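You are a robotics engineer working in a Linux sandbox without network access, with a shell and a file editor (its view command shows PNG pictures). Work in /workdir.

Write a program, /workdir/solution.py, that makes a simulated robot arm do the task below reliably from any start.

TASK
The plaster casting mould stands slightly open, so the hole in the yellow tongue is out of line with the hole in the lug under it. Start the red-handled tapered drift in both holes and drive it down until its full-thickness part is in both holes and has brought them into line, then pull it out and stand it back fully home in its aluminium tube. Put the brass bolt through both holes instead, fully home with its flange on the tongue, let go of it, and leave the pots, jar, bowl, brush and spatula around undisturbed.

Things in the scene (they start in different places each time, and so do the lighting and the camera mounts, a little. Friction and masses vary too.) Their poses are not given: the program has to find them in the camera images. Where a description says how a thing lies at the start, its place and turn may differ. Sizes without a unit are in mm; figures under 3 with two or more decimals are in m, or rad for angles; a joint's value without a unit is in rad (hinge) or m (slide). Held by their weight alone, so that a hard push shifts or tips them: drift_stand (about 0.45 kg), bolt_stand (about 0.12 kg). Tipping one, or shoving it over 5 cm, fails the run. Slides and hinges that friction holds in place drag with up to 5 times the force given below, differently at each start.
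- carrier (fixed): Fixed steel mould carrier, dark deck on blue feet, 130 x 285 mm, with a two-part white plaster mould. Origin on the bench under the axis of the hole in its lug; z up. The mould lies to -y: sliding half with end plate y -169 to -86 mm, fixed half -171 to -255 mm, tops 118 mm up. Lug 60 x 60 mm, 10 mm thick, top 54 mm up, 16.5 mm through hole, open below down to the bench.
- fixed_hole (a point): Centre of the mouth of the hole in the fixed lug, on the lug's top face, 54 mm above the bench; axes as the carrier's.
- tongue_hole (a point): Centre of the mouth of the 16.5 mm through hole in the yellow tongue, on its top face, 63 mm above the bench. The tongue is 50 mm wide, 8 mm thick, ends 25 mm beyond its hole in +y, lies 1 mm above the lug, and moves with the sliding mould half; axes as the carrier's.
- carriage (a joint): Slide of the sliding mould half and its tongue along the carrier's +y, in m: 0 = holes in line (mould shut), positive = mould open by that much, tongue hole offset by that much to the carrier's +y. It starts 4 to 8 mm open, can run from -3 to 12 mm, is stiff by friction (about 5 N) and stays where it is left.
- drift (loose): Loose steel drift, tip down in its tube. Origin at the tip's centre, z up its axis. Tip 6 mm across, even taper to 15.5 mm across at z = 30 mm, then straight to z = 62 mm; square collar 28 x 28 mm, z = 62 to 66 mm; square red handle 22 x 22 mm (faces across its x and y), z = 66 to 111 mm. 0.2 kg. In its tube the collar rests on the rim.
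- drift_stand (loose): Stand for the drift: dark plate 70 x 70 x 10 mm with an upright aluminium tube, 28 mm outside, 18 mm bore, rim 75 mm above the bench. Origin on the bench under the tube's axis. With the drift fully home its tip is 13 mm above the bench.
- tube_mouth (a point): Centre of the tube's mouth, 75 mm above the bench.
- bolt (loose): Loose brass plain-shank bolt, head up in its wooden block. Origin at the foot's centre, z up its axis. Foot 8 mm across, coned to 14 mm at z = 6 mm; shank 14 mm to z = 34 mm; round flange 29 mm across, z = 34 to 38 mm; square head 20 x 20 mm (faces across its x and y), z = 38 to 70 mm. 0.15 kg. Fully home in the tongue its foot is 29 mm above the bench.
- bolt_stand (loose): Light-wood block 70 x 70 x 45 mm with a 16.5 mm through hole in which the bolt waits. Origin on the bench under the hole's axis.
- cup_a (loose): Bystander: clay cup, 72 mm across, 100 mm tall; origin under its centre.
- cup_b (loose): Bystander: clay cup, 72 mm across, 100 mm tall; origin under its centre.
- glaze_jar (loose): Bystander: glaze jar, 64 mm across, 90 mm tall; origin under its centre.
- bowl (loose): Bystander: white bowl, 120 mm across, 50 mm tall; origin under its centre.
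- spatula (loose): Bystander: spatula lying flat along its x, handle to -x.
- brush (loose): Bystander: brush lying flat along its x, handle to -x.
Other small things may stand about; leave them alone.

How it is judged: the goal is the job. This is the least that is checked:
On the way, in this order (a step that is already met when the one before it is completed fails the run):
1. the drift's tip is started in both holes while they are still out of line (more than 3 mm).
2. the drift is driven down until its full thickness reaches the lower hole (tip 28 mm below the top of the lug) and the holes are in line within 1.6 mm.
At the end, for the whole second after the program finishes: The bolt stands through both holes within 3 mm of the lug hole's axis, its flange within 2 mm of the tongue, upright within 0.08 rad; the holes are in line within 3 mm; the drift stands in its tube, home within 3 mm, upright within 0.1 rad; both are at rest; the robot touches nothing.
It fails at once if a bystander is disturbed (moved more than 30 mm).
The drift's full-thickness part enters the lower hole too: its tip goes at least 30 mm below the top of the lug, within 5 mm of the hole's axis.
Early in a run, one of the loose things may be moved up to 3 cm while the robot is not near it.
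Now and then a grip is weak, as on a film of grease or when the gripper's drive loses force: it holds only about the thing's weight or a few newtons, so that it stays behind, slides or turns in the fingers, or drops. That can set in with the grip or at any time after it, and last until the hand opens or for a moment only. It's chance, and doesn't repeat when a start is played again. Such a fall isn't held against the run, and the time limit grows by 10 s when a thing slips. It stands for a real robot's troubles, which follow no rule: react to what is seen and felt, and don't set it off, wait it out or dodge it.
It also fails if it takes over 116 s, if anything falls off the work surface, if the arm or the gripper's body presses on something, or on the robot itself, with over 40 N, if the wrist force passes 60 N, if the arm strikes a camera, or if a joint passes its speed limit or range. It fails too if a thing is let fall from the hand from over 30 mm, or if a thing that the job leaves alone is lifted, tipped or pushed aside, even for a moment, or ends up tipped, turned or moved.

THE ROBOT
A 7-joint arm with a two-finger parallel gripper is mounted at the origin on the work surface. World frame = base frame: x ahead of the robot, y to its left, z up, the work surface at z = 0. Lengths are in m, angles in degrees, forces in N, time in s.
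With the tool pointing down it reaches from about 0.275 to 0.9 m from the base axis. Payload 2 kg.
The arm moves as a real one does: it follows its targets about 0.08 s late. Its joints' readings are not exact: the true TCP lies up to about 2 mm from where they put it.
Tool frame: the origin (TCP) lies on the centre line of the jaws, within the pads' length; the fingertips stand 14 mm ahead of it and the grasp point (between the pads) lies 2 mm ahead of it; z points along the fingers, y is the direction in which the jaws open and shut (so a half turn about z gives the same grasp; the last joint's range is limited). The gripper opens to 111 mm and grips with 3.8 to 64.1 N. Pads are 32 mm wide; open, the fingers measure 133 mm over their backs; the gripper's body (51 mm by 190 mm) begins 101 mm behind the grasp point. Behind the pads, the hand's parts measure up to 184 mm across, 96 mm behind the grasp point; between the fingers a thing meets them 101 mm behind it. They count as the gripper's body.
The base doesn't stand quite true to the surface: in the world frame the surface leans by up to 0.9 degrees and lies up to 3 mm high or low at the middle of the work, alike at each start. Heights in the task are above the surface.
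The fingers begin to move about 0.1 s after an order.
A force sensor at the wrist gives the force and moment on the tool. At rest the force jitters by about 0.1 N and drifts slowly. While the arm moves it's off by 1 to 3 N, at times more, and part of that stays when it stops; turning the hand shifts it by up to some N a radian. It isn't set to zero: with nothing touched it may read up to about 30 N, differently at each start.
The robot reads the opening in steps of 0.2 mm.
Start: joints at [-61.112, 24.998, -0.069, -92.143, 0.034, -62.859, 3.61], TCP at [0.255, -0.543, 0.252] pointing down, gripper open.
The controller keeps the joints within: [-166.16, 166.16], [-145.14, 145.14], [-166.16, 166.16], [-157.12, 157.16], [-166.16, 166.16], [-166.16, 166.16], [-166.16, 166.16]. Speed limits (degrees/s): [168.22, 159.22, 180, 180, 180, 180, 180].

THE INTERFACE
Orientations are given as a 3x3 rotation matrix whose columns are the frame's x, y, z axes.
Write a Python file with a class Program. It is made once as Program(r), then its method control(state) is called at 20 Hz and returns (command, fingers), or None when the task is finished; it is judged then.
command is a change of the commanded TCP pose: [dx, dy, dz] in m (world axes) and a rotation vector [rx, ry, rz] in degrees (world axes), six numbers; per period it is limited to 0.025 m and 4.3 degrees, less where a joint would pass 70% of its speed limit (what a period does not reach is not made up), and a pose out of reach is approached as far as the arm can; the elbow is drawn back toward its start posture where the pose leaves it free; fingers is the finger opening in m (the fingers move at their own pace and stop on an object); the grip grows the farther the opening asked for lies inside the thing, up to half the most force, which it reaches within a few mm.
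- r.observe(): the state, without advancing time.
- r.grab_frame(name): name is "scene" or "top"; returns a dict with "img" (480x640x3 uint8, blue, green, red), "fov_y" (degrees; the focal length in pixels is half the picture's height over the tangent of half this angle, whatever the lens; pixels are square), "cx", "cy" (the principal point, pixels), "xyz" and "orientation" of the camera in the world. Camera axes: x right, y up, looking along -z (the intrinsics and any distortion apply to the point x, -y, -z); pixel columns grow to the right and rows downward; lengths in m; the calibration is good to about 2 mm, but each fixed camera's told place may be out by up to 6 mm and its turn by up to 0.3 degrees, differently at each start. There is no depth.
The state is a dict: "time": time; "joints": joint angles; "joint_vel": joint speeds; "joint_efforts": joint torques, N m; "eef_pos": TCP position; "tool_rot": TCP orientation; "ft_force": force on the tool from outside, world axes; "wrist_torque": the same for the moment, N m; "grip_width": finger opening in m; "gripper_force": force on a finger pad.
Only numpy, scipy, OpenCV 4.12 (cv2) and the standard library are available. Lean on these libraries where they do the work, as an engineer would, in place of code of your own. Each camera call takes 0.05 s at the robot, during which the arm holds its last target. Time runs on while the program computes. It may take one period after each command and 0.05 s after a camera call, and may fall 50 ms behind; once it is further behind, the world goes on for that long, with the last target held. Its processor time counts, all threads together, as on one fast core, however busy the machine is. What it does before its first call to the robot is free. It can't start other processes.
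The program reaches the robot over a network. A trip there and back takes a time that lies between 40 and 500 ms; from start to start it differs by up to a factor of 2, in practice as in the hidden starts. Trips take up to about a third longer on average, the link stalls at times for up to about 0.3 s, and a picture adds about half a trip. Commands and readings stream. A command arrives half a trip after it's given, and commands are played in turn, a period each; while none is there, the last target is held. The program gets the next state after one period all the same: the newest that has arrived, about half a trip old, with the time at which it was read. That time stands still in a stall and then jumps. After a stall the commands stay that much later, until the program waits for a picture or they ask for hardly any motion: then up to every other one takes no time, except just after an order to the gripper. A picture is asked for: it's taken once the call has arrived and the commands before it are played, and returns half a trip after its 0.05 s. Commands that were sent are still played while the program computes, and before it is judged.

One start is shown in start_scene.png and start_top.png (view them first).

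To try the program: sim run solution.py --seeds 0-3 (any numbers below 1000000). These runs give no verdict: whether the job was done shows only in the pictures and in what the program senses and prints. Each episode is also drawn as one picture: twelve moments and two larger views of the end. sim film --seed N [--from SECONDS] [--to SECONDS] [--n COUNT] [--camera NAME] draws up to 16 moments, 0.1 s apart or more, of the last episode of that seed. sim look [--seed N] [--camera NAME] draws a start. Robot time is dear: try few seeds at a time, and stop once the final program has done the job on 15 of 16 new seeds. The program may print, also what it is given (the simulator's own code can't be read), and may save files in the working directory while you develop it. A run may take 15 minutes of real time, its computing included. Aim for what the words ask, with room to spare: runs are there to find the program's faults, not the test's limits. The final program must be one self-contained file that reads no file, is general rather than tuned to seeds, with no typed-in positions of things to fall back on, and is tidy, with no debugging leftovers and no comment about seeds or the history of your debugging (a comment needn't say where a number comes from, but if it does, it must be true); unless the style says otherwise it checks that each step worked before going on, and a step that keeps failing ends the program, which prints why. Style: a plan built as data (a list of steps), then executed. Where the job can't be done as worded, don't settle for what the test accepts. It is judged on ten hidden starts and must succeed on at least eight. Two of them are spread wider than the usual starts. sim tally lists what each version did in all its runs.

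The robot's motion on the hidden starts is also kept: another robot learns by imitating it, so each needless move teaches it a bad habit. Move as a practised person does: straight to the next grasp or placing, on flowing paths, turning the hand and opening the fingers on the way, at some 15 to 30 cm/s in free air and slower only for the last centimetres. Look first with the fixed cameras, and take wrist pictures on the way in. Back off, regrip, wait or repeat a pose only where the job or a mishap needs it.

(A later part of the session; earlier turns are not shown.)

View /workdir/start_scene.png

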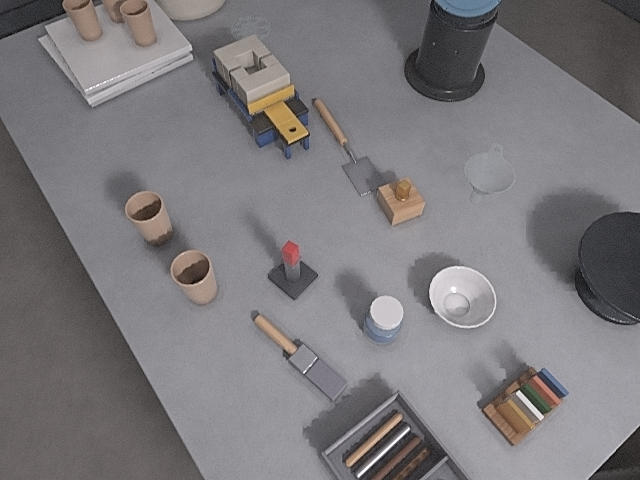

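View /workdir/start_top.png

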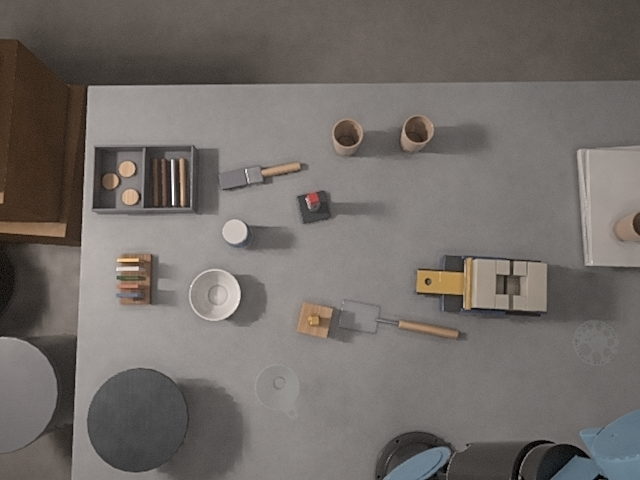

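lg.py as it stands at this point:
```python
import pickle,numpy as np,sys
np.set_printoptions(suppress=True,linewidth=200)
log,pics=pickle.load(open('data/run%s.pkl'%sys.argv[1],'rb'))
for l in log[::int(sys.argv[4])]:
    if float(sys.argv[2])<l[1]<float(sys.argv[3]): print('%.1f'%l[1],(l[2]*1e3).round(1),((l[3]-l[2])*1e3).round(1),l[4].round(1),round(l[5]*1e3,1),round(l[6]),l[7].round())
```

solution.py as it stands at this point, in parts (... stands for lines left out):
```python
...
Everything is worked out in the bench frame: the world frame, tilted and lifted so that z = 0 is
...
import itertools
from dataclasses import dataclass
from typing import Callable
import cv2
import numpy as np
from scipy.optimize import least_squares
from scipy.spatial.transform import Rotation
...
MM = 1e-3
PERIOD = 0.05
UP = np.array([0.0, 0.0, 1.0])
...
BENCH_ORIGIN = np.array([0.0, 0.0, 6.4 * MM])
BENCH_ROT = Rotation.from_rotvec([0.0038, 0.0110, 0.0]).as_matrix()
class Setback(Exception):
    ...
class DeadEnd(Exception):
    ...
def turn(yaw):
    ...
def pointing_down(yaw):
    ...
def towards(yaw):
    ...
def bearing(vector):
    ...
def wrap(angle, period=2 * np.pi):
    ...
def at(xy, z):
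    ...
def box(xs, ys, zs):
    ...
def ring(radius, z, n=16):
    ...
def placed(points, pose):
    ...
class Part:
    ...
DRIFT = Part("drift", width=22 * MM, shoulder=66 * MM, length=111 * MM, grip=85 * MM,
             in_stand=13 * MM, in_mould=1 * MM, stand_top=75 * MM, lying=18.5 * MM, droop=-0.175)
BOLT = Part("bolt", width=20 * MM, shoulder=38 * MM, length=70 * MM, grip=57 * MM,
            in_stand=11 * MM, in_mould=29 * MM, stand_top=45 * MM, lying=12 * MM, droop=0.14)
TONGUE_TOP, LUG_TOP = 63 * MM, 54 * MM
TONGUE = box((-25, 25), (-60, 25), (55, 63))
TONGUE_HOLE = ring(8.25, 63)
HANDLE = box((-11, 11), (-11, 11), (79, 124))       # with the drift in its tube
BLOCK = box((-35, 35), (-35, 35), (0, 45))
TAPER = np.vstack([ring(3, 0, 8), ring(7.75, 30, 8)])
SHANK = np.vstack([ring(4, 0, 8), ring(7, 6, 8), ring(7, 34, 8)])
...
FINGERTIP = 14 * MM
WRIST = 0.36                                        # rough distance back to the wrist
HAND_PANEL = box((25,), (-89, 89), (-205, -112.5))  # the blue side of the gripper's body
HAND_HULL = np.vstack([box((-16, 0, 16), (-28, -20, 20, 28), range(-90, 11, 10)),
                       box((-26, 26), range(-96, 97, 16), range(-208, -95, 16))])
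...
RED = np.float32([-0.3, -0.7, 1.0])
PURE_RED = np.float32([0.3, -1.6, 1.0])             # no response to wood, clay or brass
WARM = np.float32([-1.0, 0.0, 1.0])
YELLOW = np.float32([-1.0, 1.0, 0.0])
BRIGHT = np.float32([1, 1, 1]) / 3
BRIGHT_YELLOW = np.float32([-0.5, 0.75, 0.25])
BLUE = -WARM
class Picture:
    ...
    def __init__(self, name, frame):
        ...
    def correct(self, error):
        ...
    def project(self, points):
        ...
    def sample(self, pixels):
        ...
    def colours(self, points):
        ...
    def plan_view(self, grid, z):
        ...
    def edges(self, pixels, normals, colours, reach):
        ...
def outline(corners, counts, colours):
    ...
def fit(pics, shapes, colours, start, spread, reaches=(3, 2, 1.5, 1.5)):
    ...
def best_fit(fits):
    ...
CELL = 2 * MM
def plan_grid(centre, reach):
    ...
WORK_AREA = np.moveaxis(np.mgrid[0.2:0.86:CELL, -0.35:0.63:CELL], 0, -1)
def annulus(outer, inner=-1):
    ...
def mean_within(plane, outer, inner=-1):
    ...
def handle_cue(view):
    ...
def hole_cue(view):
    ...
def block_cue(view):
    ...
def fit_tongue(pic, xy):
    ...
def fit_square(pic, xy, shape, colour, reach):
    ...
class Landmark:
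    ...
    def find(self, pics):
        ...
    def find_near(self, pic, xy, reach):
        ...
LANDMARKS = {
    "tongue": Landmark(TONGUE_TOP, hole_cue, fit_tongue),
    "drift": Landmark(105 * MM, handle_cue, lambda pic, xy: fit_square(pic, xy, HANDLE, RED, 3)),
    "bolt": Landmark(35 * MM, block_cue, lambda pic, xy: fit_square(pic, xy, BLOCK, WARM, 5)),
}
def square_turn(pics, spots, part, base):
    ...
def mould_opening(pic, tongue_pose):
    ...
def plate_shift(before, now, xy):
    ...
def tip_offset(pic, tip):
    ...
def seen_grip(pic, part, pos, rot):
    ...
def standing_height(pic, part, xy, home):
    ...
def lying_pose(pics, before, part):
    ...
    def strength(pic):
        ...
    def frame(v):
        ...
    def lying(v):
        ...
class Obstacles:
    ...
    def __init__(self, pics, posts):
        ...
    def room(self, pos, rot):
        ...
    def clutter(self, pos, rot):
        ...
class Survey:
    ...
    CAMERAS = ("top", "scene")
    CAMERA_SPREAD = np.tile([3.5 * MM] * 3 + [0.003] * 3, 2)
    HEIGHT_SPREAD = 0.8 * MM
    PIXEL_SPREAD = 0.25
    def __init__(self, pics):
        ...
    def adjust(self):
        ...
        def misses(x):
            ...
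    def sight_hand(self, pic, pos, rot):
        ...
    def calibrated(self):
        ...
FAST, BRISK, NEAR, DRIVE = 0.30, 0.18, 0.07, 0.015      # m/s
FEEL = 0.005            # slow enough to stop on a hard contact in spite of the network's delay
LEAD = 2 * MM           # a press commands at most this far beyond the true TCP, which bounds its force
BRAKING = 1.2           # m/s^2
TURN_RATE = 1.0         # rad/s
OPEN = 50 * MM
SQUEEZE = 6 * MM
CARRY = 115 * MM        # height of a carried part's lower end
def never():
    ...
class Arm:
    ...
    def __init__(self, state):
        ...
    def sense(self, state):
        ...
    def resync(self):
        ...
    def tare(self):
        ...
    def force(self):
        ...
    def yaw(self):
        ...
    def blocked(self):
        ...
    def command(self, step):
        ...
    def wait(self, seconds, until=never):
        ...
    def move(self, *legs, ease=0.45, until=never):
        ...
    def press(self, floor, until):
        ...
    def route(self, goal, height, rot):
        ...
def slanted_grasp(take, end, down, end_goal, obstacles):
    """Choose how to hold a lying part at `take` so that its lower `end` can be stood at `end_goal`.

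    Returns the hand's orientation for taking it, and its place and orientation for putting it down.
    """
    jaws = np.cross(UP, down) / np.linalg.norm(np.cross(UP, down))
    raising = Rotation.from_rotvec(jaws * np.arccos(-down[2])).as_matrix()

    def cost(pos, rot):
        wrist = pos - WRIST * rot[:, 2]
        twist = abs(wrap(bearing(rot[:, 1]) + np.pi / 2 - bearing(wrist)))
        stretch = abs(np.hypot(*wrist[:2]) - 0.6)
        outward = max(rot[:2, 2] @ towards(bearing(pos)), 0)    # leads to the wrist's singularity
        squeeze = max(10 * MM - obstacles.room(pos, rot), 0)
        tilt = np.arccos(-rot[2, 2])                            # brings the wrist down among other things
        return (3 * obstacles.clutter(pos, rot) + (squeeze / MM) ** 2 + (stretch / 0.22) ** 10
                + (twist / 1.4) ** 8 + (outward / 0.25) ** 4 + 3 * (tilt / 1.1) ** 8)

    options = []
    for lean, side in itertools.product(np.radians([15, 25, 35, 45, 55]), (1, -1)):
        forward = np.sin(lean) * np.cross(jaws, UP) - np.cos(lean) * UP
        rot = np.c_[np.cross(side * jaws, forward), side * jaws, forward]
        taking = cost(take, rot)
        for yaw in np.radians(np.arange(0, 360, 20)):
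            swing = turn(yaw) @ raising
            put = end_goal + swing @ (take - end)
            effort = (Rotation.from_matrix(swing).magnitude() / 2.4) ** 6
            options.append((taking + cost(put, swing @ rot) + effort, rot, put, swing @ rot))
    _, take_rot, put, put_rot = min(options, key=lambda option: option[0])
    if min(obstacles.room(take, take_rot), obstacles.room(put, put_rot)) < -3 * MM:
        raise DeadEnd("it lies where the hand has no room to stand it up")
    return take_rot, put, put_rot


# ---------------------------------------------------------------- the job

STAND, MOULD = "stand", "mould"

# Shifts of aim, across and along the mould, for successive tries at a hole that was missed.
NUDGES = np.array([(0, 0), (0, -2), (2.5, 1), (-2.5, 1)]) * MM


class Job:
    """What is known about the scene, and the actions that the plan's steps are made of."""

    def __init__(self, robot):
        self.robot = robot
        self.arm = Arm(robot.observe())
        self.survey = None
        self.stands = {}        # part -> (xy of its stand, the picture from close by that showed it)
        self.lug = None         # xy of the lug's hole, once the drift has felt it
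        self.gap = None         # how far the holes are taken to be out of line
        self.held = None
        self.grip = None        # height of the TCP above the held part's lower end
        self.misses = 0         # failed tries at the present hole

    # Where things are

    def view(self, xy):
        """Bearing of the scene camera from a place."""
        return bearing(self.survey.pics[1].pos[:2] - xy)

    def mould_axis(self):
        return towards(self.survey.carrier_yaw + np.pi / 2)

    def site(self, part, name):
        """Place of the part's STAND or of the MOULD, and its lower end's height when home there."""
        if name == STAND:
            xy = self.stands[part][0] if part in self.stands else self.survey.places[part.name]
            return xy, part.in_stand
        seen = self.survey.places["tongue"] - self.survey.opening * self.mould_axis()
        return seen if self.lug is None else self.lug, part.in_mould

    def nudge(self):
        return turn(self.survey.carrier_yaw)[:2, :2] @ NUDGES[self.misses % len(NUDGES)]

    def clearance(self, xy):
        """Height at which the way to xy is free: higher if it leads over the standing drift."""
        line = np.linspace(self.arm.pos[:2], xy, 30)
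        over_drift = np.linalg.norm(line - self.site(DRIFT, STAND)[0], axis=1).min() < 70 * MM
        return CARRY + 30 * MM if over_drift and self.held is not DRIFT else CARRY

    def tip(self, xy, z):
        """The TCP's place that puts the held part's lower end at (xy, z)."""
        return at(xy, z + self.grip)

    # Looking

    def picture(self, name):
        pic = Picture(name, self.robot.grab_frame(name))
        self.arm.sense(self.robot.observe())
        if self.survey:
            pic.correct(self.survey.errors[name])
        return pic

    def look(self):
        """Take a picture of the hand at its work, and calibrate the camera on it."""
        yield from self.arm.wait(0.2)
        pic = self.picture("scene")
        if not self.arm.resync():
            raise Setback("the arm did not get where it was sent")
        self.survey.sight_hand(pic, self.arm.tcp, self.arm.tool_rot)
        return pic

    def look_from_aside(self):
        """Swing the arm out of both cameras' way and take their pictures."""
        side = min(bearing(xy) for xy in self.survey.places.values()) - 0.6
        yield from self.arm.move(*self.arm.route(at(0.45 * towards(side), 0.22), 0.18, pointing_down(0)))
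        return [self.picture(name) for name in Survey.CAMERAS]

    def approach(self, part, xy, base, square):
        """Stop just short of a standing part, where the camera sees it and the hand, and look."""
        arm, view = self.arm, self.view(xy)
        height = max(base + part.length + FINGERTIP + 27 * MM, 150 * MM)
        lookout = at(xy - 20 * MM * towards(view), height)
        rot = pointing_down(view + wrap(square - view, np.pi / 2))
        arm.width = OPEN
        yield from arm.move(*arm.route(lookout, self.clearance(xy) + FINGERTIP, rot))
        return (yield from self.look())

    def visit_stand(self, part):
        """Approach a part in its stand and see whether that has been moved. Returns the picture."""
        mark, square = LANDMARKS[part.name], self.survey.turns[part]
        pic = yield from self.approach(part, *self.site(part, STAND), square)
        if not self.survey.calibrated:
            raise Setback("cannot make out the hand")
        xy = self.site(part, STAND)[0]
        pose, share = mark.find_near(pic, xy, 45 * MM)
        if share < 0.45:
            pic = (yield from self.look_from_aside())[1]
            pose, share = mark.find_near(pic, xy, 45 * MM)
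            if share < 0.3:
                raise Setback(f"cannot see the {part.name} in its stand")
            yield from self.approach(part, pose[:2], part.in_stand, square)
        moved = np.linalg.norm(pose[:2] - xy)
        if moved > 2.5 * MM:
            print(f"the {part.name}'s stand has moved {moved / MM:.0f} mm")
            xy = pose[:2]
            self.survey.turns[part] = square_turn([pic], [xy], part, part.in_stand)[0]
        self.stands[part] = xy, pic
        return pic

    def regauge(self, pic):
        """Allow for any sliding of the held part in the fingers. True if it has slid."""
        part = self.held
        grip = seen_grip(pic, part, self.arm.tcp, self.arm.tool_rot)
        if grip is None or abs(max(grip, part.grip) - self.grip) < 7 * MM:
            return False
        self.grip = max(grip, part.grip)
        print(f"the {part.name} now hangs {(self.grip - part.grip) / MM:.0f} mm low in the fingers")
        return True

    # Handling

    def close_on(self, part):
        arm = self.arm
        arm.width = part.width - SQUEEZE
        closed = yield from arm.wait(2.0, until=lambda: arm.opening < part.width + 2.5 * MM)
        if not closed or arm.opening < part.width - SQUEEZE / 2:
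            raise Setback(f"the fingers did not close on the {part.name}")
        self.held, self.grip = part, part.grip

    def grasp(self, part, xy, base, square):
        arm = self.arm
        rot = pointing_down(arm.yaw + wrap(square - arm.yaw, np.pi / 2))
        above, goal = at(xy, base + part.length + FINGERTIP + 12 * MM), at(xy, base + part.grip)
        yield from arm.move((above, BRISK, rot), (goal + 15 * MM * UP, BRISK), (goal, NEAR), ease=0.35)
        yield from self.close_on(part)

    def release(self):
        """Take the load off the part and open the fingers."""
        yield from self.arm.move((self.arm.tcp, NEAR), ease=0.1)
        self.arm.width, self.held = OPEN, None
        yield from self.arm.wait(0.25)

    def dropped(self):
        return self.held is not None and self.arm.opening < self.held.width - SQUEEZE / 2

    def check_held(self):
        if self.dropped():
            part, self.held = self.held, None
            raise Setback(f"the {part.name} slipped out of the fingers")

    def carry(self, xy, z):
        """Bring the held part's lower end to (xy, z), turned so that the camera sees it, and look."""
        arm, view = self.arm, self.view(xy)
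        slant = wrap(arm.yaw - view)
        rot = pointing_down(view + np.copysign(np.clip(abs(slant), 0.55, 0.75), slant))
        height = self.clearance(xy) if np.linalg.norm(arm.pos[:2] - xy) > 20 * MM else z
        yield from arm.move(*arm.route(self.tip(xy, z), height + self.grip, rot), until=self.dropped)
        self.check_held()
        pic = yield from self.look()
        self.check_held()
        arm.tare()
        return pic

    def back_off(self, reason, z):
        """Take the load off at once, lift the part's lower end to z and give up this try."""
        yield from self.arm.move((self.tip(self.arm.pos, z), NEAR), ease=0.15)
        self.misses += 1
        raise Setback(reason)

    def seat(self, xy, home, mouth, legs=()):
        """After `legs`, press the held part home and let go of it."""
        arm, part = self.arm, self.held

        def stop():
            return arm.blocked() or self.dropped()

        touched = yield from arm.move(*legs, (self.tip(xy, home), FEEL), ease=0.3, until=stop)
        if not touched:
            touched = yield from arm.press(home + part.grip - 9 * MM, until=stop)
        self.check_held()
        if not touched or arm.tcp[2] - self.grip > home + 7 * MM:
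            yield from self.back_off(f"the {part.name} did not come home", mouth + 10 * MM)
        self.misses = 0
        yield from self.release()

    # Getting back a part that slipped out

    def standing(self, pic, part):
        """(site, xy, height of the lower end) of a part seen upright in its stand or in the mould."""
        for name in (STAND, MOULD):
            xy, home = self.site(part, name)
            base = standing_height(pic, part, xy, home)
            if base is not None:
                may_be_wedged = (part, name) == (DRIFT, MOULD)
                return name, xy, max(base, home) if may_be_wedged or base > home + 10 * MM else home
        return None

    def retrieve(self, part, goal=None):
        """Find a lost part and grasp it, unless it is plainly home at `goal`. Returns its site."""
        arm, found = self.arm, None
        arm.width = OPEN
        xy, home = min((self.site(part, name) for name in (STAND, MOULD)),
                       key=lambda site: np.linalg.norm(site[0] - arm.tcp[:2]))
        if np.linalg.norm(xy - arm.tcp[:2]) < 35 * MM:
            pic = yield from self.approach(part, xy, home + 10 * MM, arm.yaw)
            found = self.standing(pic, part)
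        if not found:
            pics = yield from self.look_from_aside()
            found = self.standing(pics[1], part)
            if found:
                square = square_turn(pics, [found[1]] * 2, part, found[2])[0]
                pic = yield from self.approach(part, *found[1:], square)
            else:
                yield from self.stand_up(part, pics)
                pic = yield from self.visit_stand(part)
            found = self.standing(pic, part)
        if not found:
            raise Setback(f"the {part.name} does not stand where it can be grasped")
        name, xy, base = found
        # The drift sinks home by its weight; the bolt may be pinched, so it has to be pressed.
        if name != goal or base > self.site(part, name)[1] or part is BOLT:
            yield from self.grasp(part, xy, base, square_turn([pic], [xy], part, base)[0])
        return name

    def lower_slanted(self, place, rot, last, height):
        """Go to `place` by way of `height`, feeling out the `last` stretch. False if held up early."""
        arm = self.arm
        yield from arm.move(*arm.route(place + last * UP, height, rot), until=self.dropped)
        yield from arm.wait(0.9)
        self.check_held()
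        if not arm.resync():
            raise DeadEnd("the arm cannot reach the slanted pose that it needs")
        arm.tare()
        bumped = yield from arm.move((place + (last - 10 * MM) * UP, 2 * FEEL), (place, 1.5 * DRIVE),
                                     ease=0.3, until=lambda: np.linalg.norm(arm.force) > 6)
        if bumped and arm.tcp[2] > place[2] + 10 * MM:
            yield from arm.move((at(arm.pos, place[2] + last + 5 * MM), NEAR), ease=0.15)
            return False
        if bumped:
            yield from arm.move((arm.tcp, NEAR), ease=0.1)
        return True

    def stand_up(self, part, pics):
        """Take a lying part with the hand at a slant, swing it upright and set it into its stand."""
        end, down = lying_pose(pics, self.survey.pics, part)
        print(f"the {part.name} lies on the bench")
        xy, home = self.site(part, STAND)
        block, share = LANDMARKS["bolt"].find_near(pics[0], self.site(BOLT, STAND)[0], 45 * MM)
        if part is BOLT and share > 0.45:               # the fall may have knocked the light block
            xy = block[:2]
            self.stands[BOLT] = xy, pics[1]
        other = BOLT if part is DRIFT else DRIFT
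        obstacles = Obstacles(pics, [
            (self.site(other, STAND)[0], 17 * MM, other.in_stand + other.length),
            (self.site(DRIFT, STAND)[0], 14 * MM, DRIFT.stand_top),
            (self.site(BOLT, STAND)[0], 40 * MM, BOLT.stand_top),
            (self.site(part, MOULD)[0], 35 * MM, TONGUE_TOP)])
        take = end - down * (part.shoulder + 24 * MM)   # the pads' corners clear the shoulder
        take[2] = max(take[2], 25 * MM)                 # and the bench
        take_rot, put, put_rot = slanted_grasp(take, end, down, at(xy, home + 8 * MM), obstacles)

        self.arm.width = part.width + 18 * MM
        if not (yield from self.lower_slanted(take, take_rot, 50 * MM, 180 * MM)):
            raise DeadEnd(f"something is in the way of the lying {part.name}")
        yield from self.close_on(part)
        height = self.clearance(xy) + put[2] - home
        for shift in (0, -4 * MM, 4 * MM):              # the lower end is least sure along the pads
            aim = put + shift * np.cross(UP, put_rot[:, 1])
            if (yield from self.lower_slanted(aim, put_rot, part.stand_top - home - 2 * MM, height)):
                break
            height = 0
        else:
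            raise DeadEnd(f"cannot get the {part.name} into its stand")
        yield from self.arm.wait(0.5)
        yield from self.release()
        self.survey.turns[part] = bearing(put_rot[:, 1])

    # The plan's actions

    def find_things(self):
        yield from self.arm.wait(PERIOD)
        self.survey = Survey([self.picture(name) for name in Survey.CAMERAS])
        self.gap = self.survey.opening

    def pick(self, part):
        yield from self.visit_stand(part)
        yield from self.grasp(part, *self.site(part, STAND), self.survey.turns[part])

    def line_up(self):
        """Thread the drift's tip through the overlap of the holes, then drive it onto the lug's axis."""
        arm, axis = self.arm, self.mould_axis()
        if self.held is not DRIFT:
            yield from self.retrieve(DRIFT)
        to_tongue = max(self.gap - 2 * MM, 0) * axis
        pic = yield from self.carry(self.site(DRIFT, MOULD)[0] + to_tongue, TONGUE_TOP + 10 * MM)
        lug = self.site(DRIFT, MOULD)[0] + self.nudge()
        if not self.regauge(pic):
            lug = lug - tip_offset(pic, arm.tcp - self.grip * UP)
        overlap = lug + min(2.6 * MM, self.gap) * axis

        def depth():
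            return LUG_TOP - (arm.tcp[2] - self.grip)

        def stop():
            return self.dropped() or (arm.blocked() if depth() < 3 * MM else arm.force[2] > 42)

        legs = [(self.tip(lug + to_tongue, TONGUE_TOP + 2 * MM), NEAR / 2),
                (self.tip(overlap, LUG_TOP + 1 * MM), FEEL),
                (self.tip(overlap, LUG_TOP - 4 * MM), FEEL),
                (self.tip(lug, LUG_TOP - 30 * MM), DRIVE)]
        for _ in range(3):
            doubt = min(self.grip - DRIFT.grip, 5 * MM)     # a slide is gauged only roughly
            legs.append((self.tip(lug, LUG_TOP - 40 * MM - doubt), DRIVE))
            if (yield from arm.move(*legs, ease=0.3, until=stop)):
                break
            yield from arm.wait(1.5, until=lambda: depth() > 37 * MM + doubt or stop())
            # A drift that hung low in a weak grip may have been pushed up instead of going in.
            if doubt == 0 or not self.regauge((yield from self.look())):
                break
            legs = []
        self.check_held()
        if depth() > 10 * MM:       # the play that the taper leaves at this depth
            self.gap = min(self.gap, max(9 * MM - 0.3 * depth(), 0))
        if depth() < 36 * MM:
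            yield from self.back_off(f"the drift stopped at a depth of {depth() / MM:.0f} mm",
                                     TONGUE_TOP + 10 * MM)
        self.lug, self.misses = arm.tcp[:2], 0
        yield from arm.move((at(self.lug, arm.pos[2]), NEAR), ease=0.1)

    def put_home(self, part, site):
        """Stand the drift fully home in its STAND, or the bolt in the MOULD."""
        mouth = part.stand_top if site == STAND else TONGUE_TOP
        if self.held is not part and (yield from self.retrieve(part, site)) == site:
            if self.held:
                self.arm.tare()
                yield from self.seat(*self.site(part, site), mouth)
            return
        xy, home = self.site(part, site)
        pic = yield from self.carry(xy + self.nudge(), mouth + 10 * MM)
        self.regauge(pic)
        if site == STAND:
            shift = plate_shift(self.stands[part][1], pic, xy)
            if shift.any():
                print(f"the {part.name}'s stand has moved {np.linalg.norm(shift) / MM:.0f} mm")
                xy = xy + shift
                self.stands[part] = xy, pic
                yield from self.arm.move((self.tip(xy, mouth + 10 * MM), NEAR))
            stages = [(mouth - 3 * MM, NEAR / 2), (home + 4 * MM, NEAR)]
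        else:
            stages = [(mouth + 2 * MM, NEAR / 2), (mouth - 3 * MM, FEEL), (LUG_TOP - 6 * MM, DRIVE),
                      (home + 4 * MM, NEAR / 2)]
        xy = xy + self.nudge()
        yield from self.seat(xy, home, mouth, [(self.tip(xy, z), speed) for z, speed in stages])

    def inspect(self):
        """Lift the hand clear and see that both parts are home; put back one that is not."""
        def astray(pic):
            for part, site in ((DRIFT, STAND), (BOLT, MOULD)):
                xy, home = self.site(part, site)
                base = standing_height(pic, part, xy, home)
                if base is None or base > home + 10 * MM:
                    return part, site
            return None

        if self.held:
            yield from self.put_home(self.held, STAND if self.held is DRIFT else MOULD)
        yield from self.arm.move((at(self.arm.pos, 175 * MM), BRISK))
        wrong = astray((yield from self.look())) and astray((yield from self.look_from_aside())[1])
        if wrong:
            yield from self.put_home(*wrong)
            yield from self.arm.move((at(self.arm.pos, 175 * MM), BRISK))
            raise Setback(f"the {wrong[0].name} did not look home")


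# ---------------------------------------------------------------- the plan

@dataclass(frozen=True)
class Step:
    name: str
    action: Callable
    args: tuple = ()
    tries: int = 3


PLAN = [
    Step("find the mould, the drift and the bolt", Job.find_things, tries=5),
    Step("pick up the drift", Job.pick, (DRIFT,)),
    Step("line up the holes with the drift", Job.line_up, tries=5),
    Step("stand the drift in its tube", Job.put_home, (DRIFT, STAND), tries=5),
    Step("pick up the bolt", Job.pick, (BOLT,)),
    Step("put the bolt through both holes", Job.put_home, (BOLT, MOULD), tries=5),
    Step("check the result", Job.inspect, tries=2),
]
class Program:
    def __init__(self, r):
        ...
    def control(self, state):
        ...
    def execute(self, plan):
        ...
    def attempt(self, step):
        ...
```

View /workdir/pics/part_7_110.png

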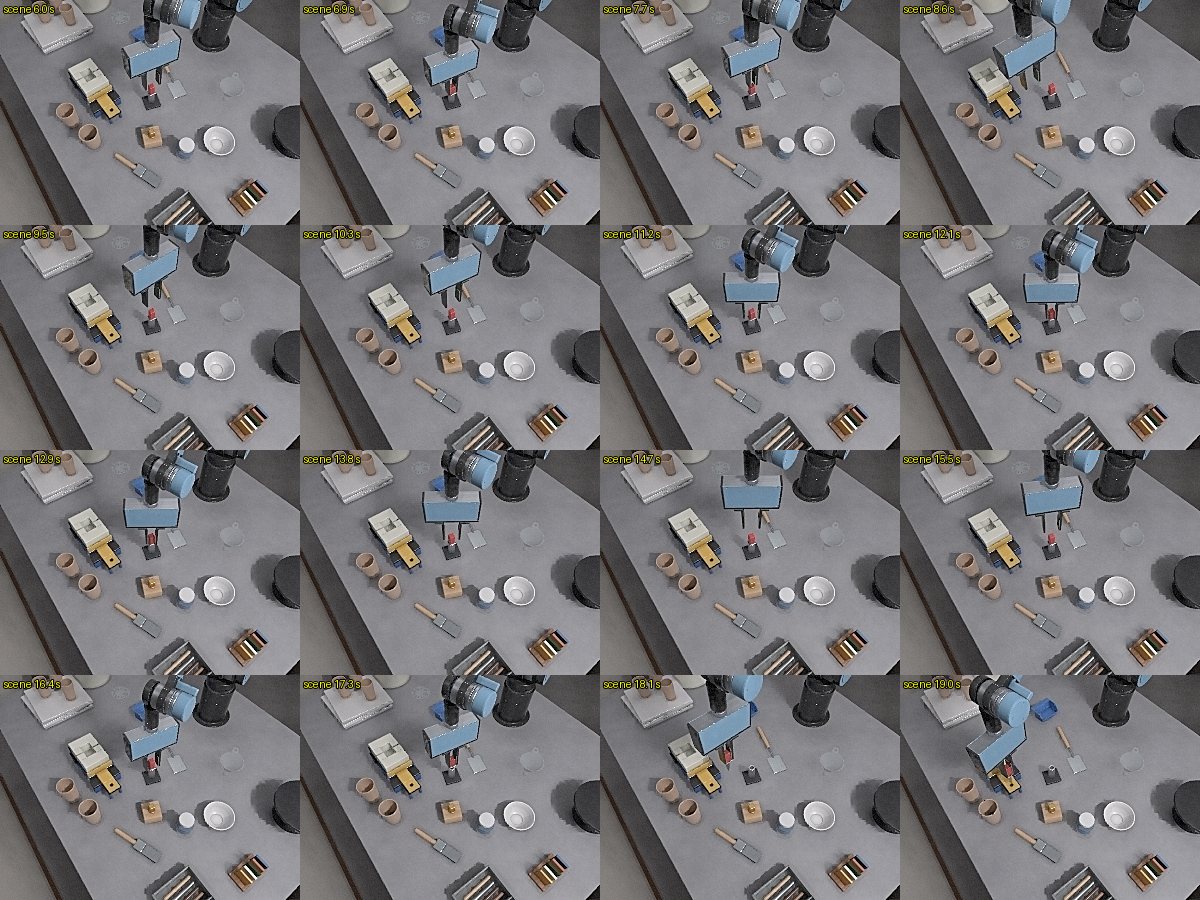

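```bash
cd /workdir && cat t11.py | head -40; cat > t13.py <<'E'
import pickle,glob,numpy as np
import solution as S
for f in sorted(glob.glob('data/run*.pkl')):
    log,pics=pickle.load(open(f,'rb'))[:2]
    try:
        P=[S.Picture(p[1],p[2]) for p in pics]
        sv=S.Survey(P[:2])
    except Exception as e:
        print(f,'skip',repr(e)[:60]); continue
    out=[]
    for part in (S.DRIFT,S.BOLT):
        ks=[k for k,p in enumerate(pics) if p[0]=='pick up the '+part.name]
        if not ks: continue
        k=ks[0]; P[k].correct(sv.errors['scene']); sv.sight_hand(P[k],pics[k][3],pics[k][4])
        xy=sv.places[part.name]
        one=S.square_turn([P[k]],[xy],part,part.in_stand)[0]
        top=S.square_turn([P[0]],[xy],part,part.in_stand)[0]
        i=[n for n,l in enumerate(log) if l[0]=='pick up the '+part.name][-1]
        w=[round(log[min(i+d,len(log)-1)][5]*1e3,1) for d in (0,1,2,4,8,16)]
        out.append(f"{part.name} sv {np.degrees(sv.turns[part]):4.0f} one-sv {np.degrees(S.wrap(one-sv.turns[part],np.pi/2)):4.0f} top-sv {np.degrees(S.wrap(top-sv.turns[part],np.pi/2)):4.0f} {w}")
    print(f,' | '.join(out))
E
python3 t13.py
```

```text
exec(open('solution.py').read())
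import pickle,glob,time
def replay(fn):
    log,pics=pickle.load(open(fn,'rb')); P=[Picture(n,f) for t,n,f,_,_ in pics]; sv=Survey(P[:2]); prev=None
    for p,(tag,n,f,tcp,rot) in list(zip(P,pics))[2:]:
        p.correct(sv.errors[n])
        if n=='scene' and (prev is None or prev.name!='top'): sv.sight_hand(p,tcp,rot); p.correct(sv.errors[n])
        if n=='scene': yield sv,tag,p,prev,tcp,rot
        prev=p
if __name__=='__main__':
 for fn in sorted(glob.glob('data/run*'))[1:]:
    o=[];g=[]
    for sv,tag,p,prev,tcp,rot in replay(fn):
        L=sv.places['tongue']-sv.opening*towards(sv.carrier_yaw+np.pi/2)
        o.append([d and round(float(d)*1e3) for d in(standing_height(p,DRIFT,sv.places['drift'],.013),standing_height(p,DRIFT,L,.001))])
        for part in (DRIFT,BOLT):
          if prev and prev.name=='top' and rot[2,2]<-.99 and (part is BOLT)==('bolt' in tag):
            try:
                t0=time.time(); end,d=lying_pose([prev,p],sv.pics,part); take=end-d*(part.shoulder+.024); take[2]=.025; other=BOLT if part is DRIFT else DRIFT
                ob=Obstacles([prev,p],[(sv.places[other.name],.017,other.in_stand+other.length),(sv.places['drift'],.014,.075),(sv.places['bolt'],.04,.045),(L,.035,.063)])
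                a,put,b=slanted_grasp(take,end,d,at(sv.places[part.name],part.in_stand+.008),ob)
                print('   ',part.name,np.degrees(np.arccos([-a[2,2],-b[2,2]])).round(),b[:,2].round(2),np.round([ob.room(take,a)*1e3,ob.room(put,b)*1e3,ob.clutter(take,a),ob.clutter(put,b)]),round(time.time()-t0,2))
            except Exception as e: print('   ',repr(e))
    print(fn,o)
data/run000.pkl 
data/run001.pkl 
data/run002.pkl 
data/run003.pkl 
data/run004.pkl drift sv    3 one-sv    0 top-sv    6 [50.1, 50.1, 50.1, 46.6, 21.9, 21.9]
data/run005.pkl drift sv   -3 one-sv    3 top-sv    3 [50.1, 50.1, 45.4, 23.0, 21.9, 21.9] | bolt sv  -15 one-sv   -3 top-sv    6 [50.1, 50.1, 45.4, 22.2, 20.2, 19.8]
data/run006.pkl drift sv    3 one-sv   -3 top-sv    6 [50.1, 50.1, 50.1, 46.6, 21.9, 21.9]
data/run007.pkl drift sv   -3 one-sv    3 top-sv    3 [50.1, 50.1, 46.6, 23.0, 21.9, 21.9] | bolt sv  -15 one-sv   -3 top-sv    6 [50.1, 50.1, 50.1, 34.3, 20.4, 20.4]
data/run008.pkl drift sv    3 one-sv   -3 top-sv    6 [50.1, 50.1, 50.1, 46.6, 21.9, 21.9]
data/run009.pkl drift sv  -21 one-sv    0 top-sv    6 [50.1, 49.6, 42.0, 21.9, 21.9, 21.9]
data/run010.pkl drift sv   33 one-sv    0 top-sv    0 [50.1, 50.1, 50.1, 45.4, 21.9, 21.9]
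data/run011.pkl drift sv   -6 one-sv    0 top-sv    0 [36.2, 24.3, 21.9, 21.9, 21.9, 21.9]
data/run012.pkl drift sv  -15 one-sv    0 top-sv   -6 [34.3, 23.0, 21.9, 21.9, 21.9, 21.9] | bolt sv    6 one-sv  -12 top-sv    0 [23.6, 19.8, 19.8, 19.8, 19.8, 19.8]
data/run013.pkl drift sv   -6 one-sv    3 top-sv    0 [36.2, 24.3, 21.9, 21.9, 21.9, 21.9] | bolt sv  -12 one-sv   -3 top-sv   -6 [23.6, 19.8, 19.8, 19.8, 19.8, 19.8]
data/run014.pkl drift sv    9 one-sv    6 top-sv    3 [29.8, 21.9, 21.9, 21.9, 21.9, 21.9] | bolt sv   -3 one-sv    0 top-sv    3 [25.6, 19.8, 19.8, 19.8, 19.8, 19.8]
```

```bash
cd /workdir && cp solution.py v15.py && python3 - <<'E'
s=open('solution.py').read()
def rep(a,b):
    global s
    assert s.count(a)==1,a
    s=s.replace(a,b)
rep("""        self.lug = None         # xy""","""        self.turns = None       # part -> turn of its square, as last seen or held
        self.lug = None         # xy""")
rep("def approach(self, part, xy, base, square):","def approach(self, part, xy, base):")
rep("view + wrap(square - view, np.pi / 2)","view + wrap(self.turns[part] - view, np.pi / 2)")
rep("""        mark, square = LANDMARKS[part.name], self.survey.turns[part]
        pic = yield from self.approach(part, *self.site(part, STAND), square)""","""        mark = LANDMARKS[part.name]
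        pic = yield from self.approach(part, *self.site(part, STAND))""")
rep("part.in_stand, square)","part.in_stand)")
rep("self.survey.turns[part] = square_turn(","self.turns[part] = square_turn(")
a=s.index("    def close_on(self, part):"); b=s.index("    def release(self):")
s=s[:a]+'''    def close_on(self, part):
        """Close the fingers, and take the part as held unless they stop short of its width."""
        arm = self.arm
        arm.width = part.width - SQUEEZE
        if (yield from arm.wait(2.0, until=lambda: arm.opening < part.width + 2.5 * MM)):
            self.held, self.grip = part, part.grip
            self.check_held()

    def grasp(self, part, xy, base):
        arm = self.arm
        yaw = arm.yaw + wrap(self.turns[part] - arm.yaw, np.pi / 2)
        above, goal = at(xy, base + part.length + FINGERTIP + 12 * MM), at(xy, base + part.grip)
        yield from arm.move((above, BRISK, pointing_down(yaw)), (goal + 15 * MM * UP, BRISK), (goal, NEAR),
                            ease=0.35)
        yield from self.close_on(part)
        # Fingers that stop on the square's corners tell how far it is turned, but not which way.
        skew = np.arcsin(min(arm.opening / (part.width * np.sqrt(2)), 1)) - np.pi / 4
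        other_yaws = [yaw + skew, yaw - skew]
        while not self.held:
            if not other_yaws:
                raise Setback(f"the fingers did not close on the {part.name}")
            print(f"the fingers stopped on the {part.name}'s corners")
            yield from self.release()
            yield from arm.move((goal, NEAR, pointing_down(other_yaws.pop())))
            yield from self.close_on(part)
        self.turns[part] = arm.yaw

'''+s[b:]
rep("""        self.check_held()
        pic = yield from self.look()
""","""        self.check_held()
        self.turns[self.held] = arm.yaw
        pic = yield from self.look()
""")
rep("home + 10 * MM, arm.yaw)","home + 10 * MM)")
rep("""                square = square_turn(pics, [found[1]] * 2, part, found[2])[0]
                pic = yield from self.approach(part, *found[1:], square)""","""                pic = yield from self.approach(part, *found[1:])""")
rep("self.grasp(part, xy, base, square_turn([pic], [xy], part, base)[0])","self.grasp(part, xy, base)")
rep("""        yield from self.close_on(part)
        height =""","""        yield from self.close_on(part)
        if not self.held:
            raise Setback(f"the fingers did not close on the lying {part.name}")
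        height =""")
rep("self.survey.turns[part] = bearing(","self.turns[part] = bearing(")
rep("self.gap = self.survey.opening\n","self.gap, self.turns = self.survey.opening, dict(self.survey.turns)\n")
rep("self.grasp(part, *self.site(part, STAND), self.survey.turns[part])","self.grasp(part, *self.site(part, STAND))")
open('solution.py','w').write(s)
E
grep -n "turns\b\|turns\[" solution.py; awk 'length>110' solution.py
cat solution.py hook.py > dev.py; cat >> dev.py <<'E'
_ft = Job.find_things
def _find(self):
    yield from _ft(self)
    self.turns[DRIFT] += 0.55; self.turns[BOLT] -= 0.55
PLAN[0] = Step("find", _find)
INJ=[lambda s,j,a: s.startswith('stand the drift') and j.held is DRIFT]
E
sim run dev.py --seeds 12
```

```text
194:    pixels. Returns x and the share of the outline that lies on edges.
313:    turns = np.array([[turn(yaw + k * np.pi / 2).T for k in range(4)] for yaw in yaws])
316:        lines = pic.project(np.concatenate([rim @ turns, post @ turns], 1) + at(xy, 0.0))
320:        nearness = (post[0] @ turns)[..., :2] @ (pic.pos[:2] - xy[:2])
477:        self.turns = {part: square_turn(pics, poses[part.name], part, part.in_stand)[0]
483:        """Returns the largest miss, in pixels."""
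583:        Returns True if `until` cut the move short.
629:    Returns the hand's orientation for taking it, and its place and orientation for putting it down.
676:        self.turns = None       # part -> turn of its square, as last seen or held
742:        rot = pointing_down(view + wrap(self.turns[part] - view, np.pi / 2))
748:        """Approach a part in its stand and see whether that has been moved. Returns the picture."""
765:            self.turns[part] = square_turn([pic], [xy], part, part.in_stand)[0]
791:        yaw = arm.yaw + wrap(self.turns[part] - arm.yaw, np.pi / 2)
806:        self.turns[part] = arm.yaw
830:        self.turns[self.held] = arm.yaw
871:        """Find a lost part and grasp it, unless it is plainly home at `goal`. Returns its site."""
949:        self.turns[part] = bearing(put_rot[:, 1])
956:        self.gap, self.turns = self.survey.opening, dict(self.survey.turns)
seed 12: ran (39.82 s, 0.23 s of it while the program computed)
  peaks (forces smoothed over 0.04 s; joint_speed as a share of its limit): {'wrist_N': 9.65, 'joint_speed': 0.28}
  printed:
    the fingers stopped on the drift's corners
    the fingers stopped on the drift's corners
    14.8 s, pick up the drift: the fingers did not close on the drift
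    the fingers stopped on the drift's corners
    the fingers stopped on the drift's corners
    26.5 s, pick up the drift: the fingers did not close on the drift
    the fingers stopped on the drift's corners
    the fingers stopped on the drift's corners
    38.1 s, pick up the drift: the fingers did not close on the drift
    stopping, could not pick up the drift: it failed 3 times
    data/run015.pkl
seed 12 drawn, picture: /workdir/pics/film_45_12.png
1 run
```

```bash
cd /workdir && python3 lg.py 015 5.5 15.5 4
```

View /workdir/pics/film_45_12.png

```text
5.7 [636.9 253.9 155.9] [  2.9   7.6 -50. ] [ 2.  -0.1 -0.8] 50.1 0 [ 11.  36.  21. -89. -14. -59. -44.]
5.9 [640.  263.4 129.8] [ -0.2  -1.9 -31.7] [3.2 0.4 0.8] 50.1 0 [ 12.  38.  20. -88. -14. -56. -43.]
6.1 [638.7 260.8 102.2] [ 1.1  0.7 -4.2] [ 1.8 -0.4  0. ] 50.1 0 [ 14.  40.  18. -89. -14. -54. -44.]
6.3 [639.4 260.9  98.8] [ 0.5  0.5 -0.8] [ 1.3 -0.2 -0.1] 50.1 0 [ 14.  40.  17. -89. -13. -53. -44.]
6.5 [639.9 261.2  99.2] [-0.1  0.2 -1.2] [-0.9 -1.9  0.4] 30.0 14 [ 15.  40.  16. -89. -12. -53. -45.]
6.7 [640.1 261.4  99.2] [-0.3  0.1 -1.2] [ 0.7 -0.7  5.3] 29.4 32 [ 16.  40.  15. -89. -11. -53. -45.]
6.9 [640.1 261.4  99.2] [-0.3  0.1 -1.2] [ 0.7 -0.6  5.9] 29.4 32 [ 16.  40.  14. -88. -11. -53. -46.]
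7.0 [640.1 261.4  99.2] [-0.3  0.1 -1.2] [ 0.7 -0.5  5.9] 29.4 32 [ 17.  40.  13. -88. -10. -53. -46.]
7.3 [640.1 261.4  99.2] [-0.3  0.1 -1.2] [ 0.8 -0.5  5.8] 29.4 32 [ 17.  41.  12. -88. -10. -53. -47.]
7.5 [640.1 261.4  99.2] [-0.3  0.1 -1.2] [ 0.6 -0.5  5.9] 29.4 32 [ 18.  41.  12. -88.  -9. -53. -47.]
7.7 [640.1 261.4  99.2] [-0.3  0.1 -1.2] [ 0.8 -0.5  5.9] 29.4 32 [ 18.  41.  11. -88.  -9. -53. -48.]
7.9 [640.1 261.4  99.2] [-0.3  0.1 -1.2] [ 0.7 -0.7  5.9] 29.4 32 [ 19.  41.  10. -87.  -8. -53. -48.]
8.1 [640.1 261.4  99.2] [-0. -0. -0.] [ 0.8 -0.6  5.9] 29.4 32 [ 19.  41.  10. -87.  -8. -53. -48.]
8.3 [640.1 261.4  99.2] [-0.  0. -0.] [ 0.7 -0.5  6.1] 29.4 32 [ 19.  41.   9. -87.  -7. -53. -49.]
8.5 [640.2 261.5  99.3] [-0.1 -0.1 -0.2] [ 1.8 -0.1 -0.6] 29.6 4 [ 20.  41.   9. -87.  -7. -53. -49.]
8.7 [640.2 261.4  99.5] [-0.2  0.  -0.8] [ 1.6 -0.1  0.1] 49.4 0 [ 20.  41.   8. -87.  -6. -53. -49.]
8.9 [640.2 261.2  99.6] [-0.3  0.2 -1.4] [ 1.4 -0.4  0.3] 50.1 0 [ 20.  41.   8. -87.  -6. -53. -48.]
9.1 [640.3 260.9  99.4] [-0.5  0.5 -1.4] [2.3 0.2 0.3] 50.1 0 [ 22.  42.   5. -86.  -4. -53. -42.]
9.3 [639.9 261.4  98.6] [-0.1  0.1 -0.6] [ 1.1  0.  -0.1] 50.1 0 [ 24.  42.   2. -85.  -1. -53. -32.]
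9.5 [639.5 261.9  98.1] [ 0.3 -0.4 -0.1] [ 1.5 -0.5  0.3] 50.1 0 [ 24.  42.   1. -85.  -1. -53. -28.]
9.6 [639.7 261.5  98.1] [ 0.1 -0.1 -0.1] [ 1.6 -0.5  0.5] 45.4 0 [ 24.  42.   1. -85.  -1. -53. -28.]
9.9 [639.8 261.4  98. ] [ 0.  0. -0.] [ 0.5 -0.9  0.5] 25.6 32 [ 24.  42.   2. -85.  -1. -53. -28.]
10.1 [639.6 261.3  98. ] [ 0.3  0.2 -0. ] [ 1.4 -0.6 -1.7] 25.6 32 [ 24.  42.   2. -85.  -1. -53. -28.]
10.3 [639.6 261.3  98.2] [ 0.3  0.2 -0.2] [ 1.4 -0.5 -1.9] 25.6 32 [ 24.  42.   2. -85.  -1. -53. -28.]
10.5 [639.7 261.4  98.4] [ 0.1  0.1 -0.4] [ 1.3 -0.5 -1.5] 25.6 32 [ 24.  42.   2. -85.  -1. -53. -28.]
10.7 [639.7 261.4  98.4] [ 0.1  0.1 -0.4] [ 1.5 -0.4 -1.7] 25.6 32 [ 24.  42.   2. -85.  -1. -53. -28.]
10.9 [639.7 261.4  98.4] [ 0.1  0.1 -0.4] [ 1.3 -0.6 -1.7] 25.6 32 [ 24.  42.   2. -85.  -1. -53. -28.]
11.1 [639.7 261.4  98.4] [ 0.1  0.1 -0.4] [ 1.4 -0.4 -1.5] 25.6 32 [ 24.  42.   2. -85.  -1. -53. -28.]
11.3 [639.8 261.3  98.4] [-0.  0.  0.] [ 1.3 -0.5 -1.8] 25.6 32 [ 24.  42.   2. -85.  -1. -53. -28.]
11.5 [639.7 261.4  98.4] [-0.  0. -0.] [ 1.2 -0.6 -1.7] 25.6 32 [ 24.  42.   2. -85.  -1. -53. -28.]
11.7 [639.9 261.3  98.9] [-0.2  0.  -0.5] [ 1.2 -0.1  0.2] 31.7 0 [ 24.  42.   2. -85.  -1. -53. -27.]
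11.9 [640.  261.4  99.1] [-0.3  0.  -0.8] [ 1.4 -0.2  0.2] 49.6 0 [ 24.  42.   2. -85.  -1. -53. -27.]
12.1 [639.9 261.3  98.8] [-0.1  0.1 -0.6] [ 1.5 -0.8  0.4] 50.1 0 [ 24.  42.   3. -85.  -2. -53. -28.]
12.3 [639.3 261.6  98.6] [ 0.4 -0.2 -0.5] [ 1.7 -0.2  0.3] 50.1 0 [ 22.  42.   5. -86.  -3. -53. -36.]
12.5 [639.7 261.2  98.9] [ 0.2  0.2 -0.8] [2.  0.2 0.3] 50.1 0 [ 20.  41.   8. -87.  -6. -53. -47.]
12.7 [639.7 261.2  98.7] [ 0.1  0.3 -0.7] [ 1.4  0.7 -0.2] 50.1 0 [ 19.  41.  10. -87.  -8. -53. -56.]
12.9 [639.8 261.3  98.6] [ 0.   0.2 -0.6] [ 1.6 -0.2  0.4] 50.1 0 [ 18.  41.  12. -88.  -9. -53. -64.]
13.0 [640.  261.2  98.7] [-0.2  0.3 -0.7] [2.  0.5 0.3] 50.1 0 [ 17.  41.  13. -88. -10. -53. -71.]
13.3 [639.8 260.7  99.3] [ 0.1  0.8 -1.3] [ 1.6  0.7 -0.1] 40.3 0 [ 17.  41.  12. -88.  -9. -53. -73.]
13.5 [640.  261.4  99.4] [-0.2  0.1 -1.4] [ 0.8 -0.3  5.1] 27.1 32 [ 18.  41.  12. -88.  -9. -53. -73.]
13.7 [640.2 261.5  99.4] [-0.4 -0.1 -1.4] [ 0.4 -0.2  6.5] 27.1 32 [ 18.  41.  11. -88.  -8. -53. -74.]
13.9 [640.2 261.5  99.4] [-0.4 -0.  -1.4] [ 0.6 -0.1  6.5] 27.1 32 [ 19.  41.  10. -87.  -8. -53. -74.]
14.1 [640.2 261.5  99.4] [-0.4 -0.  -1.4] [ 1.  -0.1  6.2] 27.1 32 [ 19.  41.  10. -87.  -7. -53. -74.]
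14.3 [640.2 261.5  99.4] [-0.4 -0.1 -1.4] [ 0.7 -0.   6.3] 27.1 32 [ 19.  41.   9. -87.  -7. -53. -75.]
14.5 [640.2 261.5  99.4] [-0.4 -0.  -1.4] [ 0.6 -0.3  6.4] 27.1 32 [ 20.  41.   9. -87.  -7. -53. -75.]
14.6 [640.2 261.5  99.4] [-0.4 -0.  -1.4] [ 0.5 -0.2  6.2] 27.1 32 [ 20.  41.   9. -87.  -6. -53. -75.]
14.9 [640.2 261.5  99.4] [-0.4 -0.1 -0.5] [ 0.4 -0.3  6.7] 27.1 32 [ 20.  41.   8. -87.  -6. -53. -76.]
15.1 [640.2 261.5  99.4] [-0.4 -0.1 17. ] [ 0.3 -0.1  6.8] 27.1 32 [ 20.  41.   8. -87.  -6. -53. -76.]
15.3 [640.1 261.7  99.5] [-0.7 -0.9 48.2] [1.7 0.3 0.1] 33.2 0 [ 21.  41.   7. -87.  -5. -53. -76.]
15.4 [638.3 261.1 106.2] [-1.7 -5.5 54.7] [ 1.3  0.7 -1.8] 49.4 0 [ 21.  41.   7. -86.  -5. -54. -76.]
```

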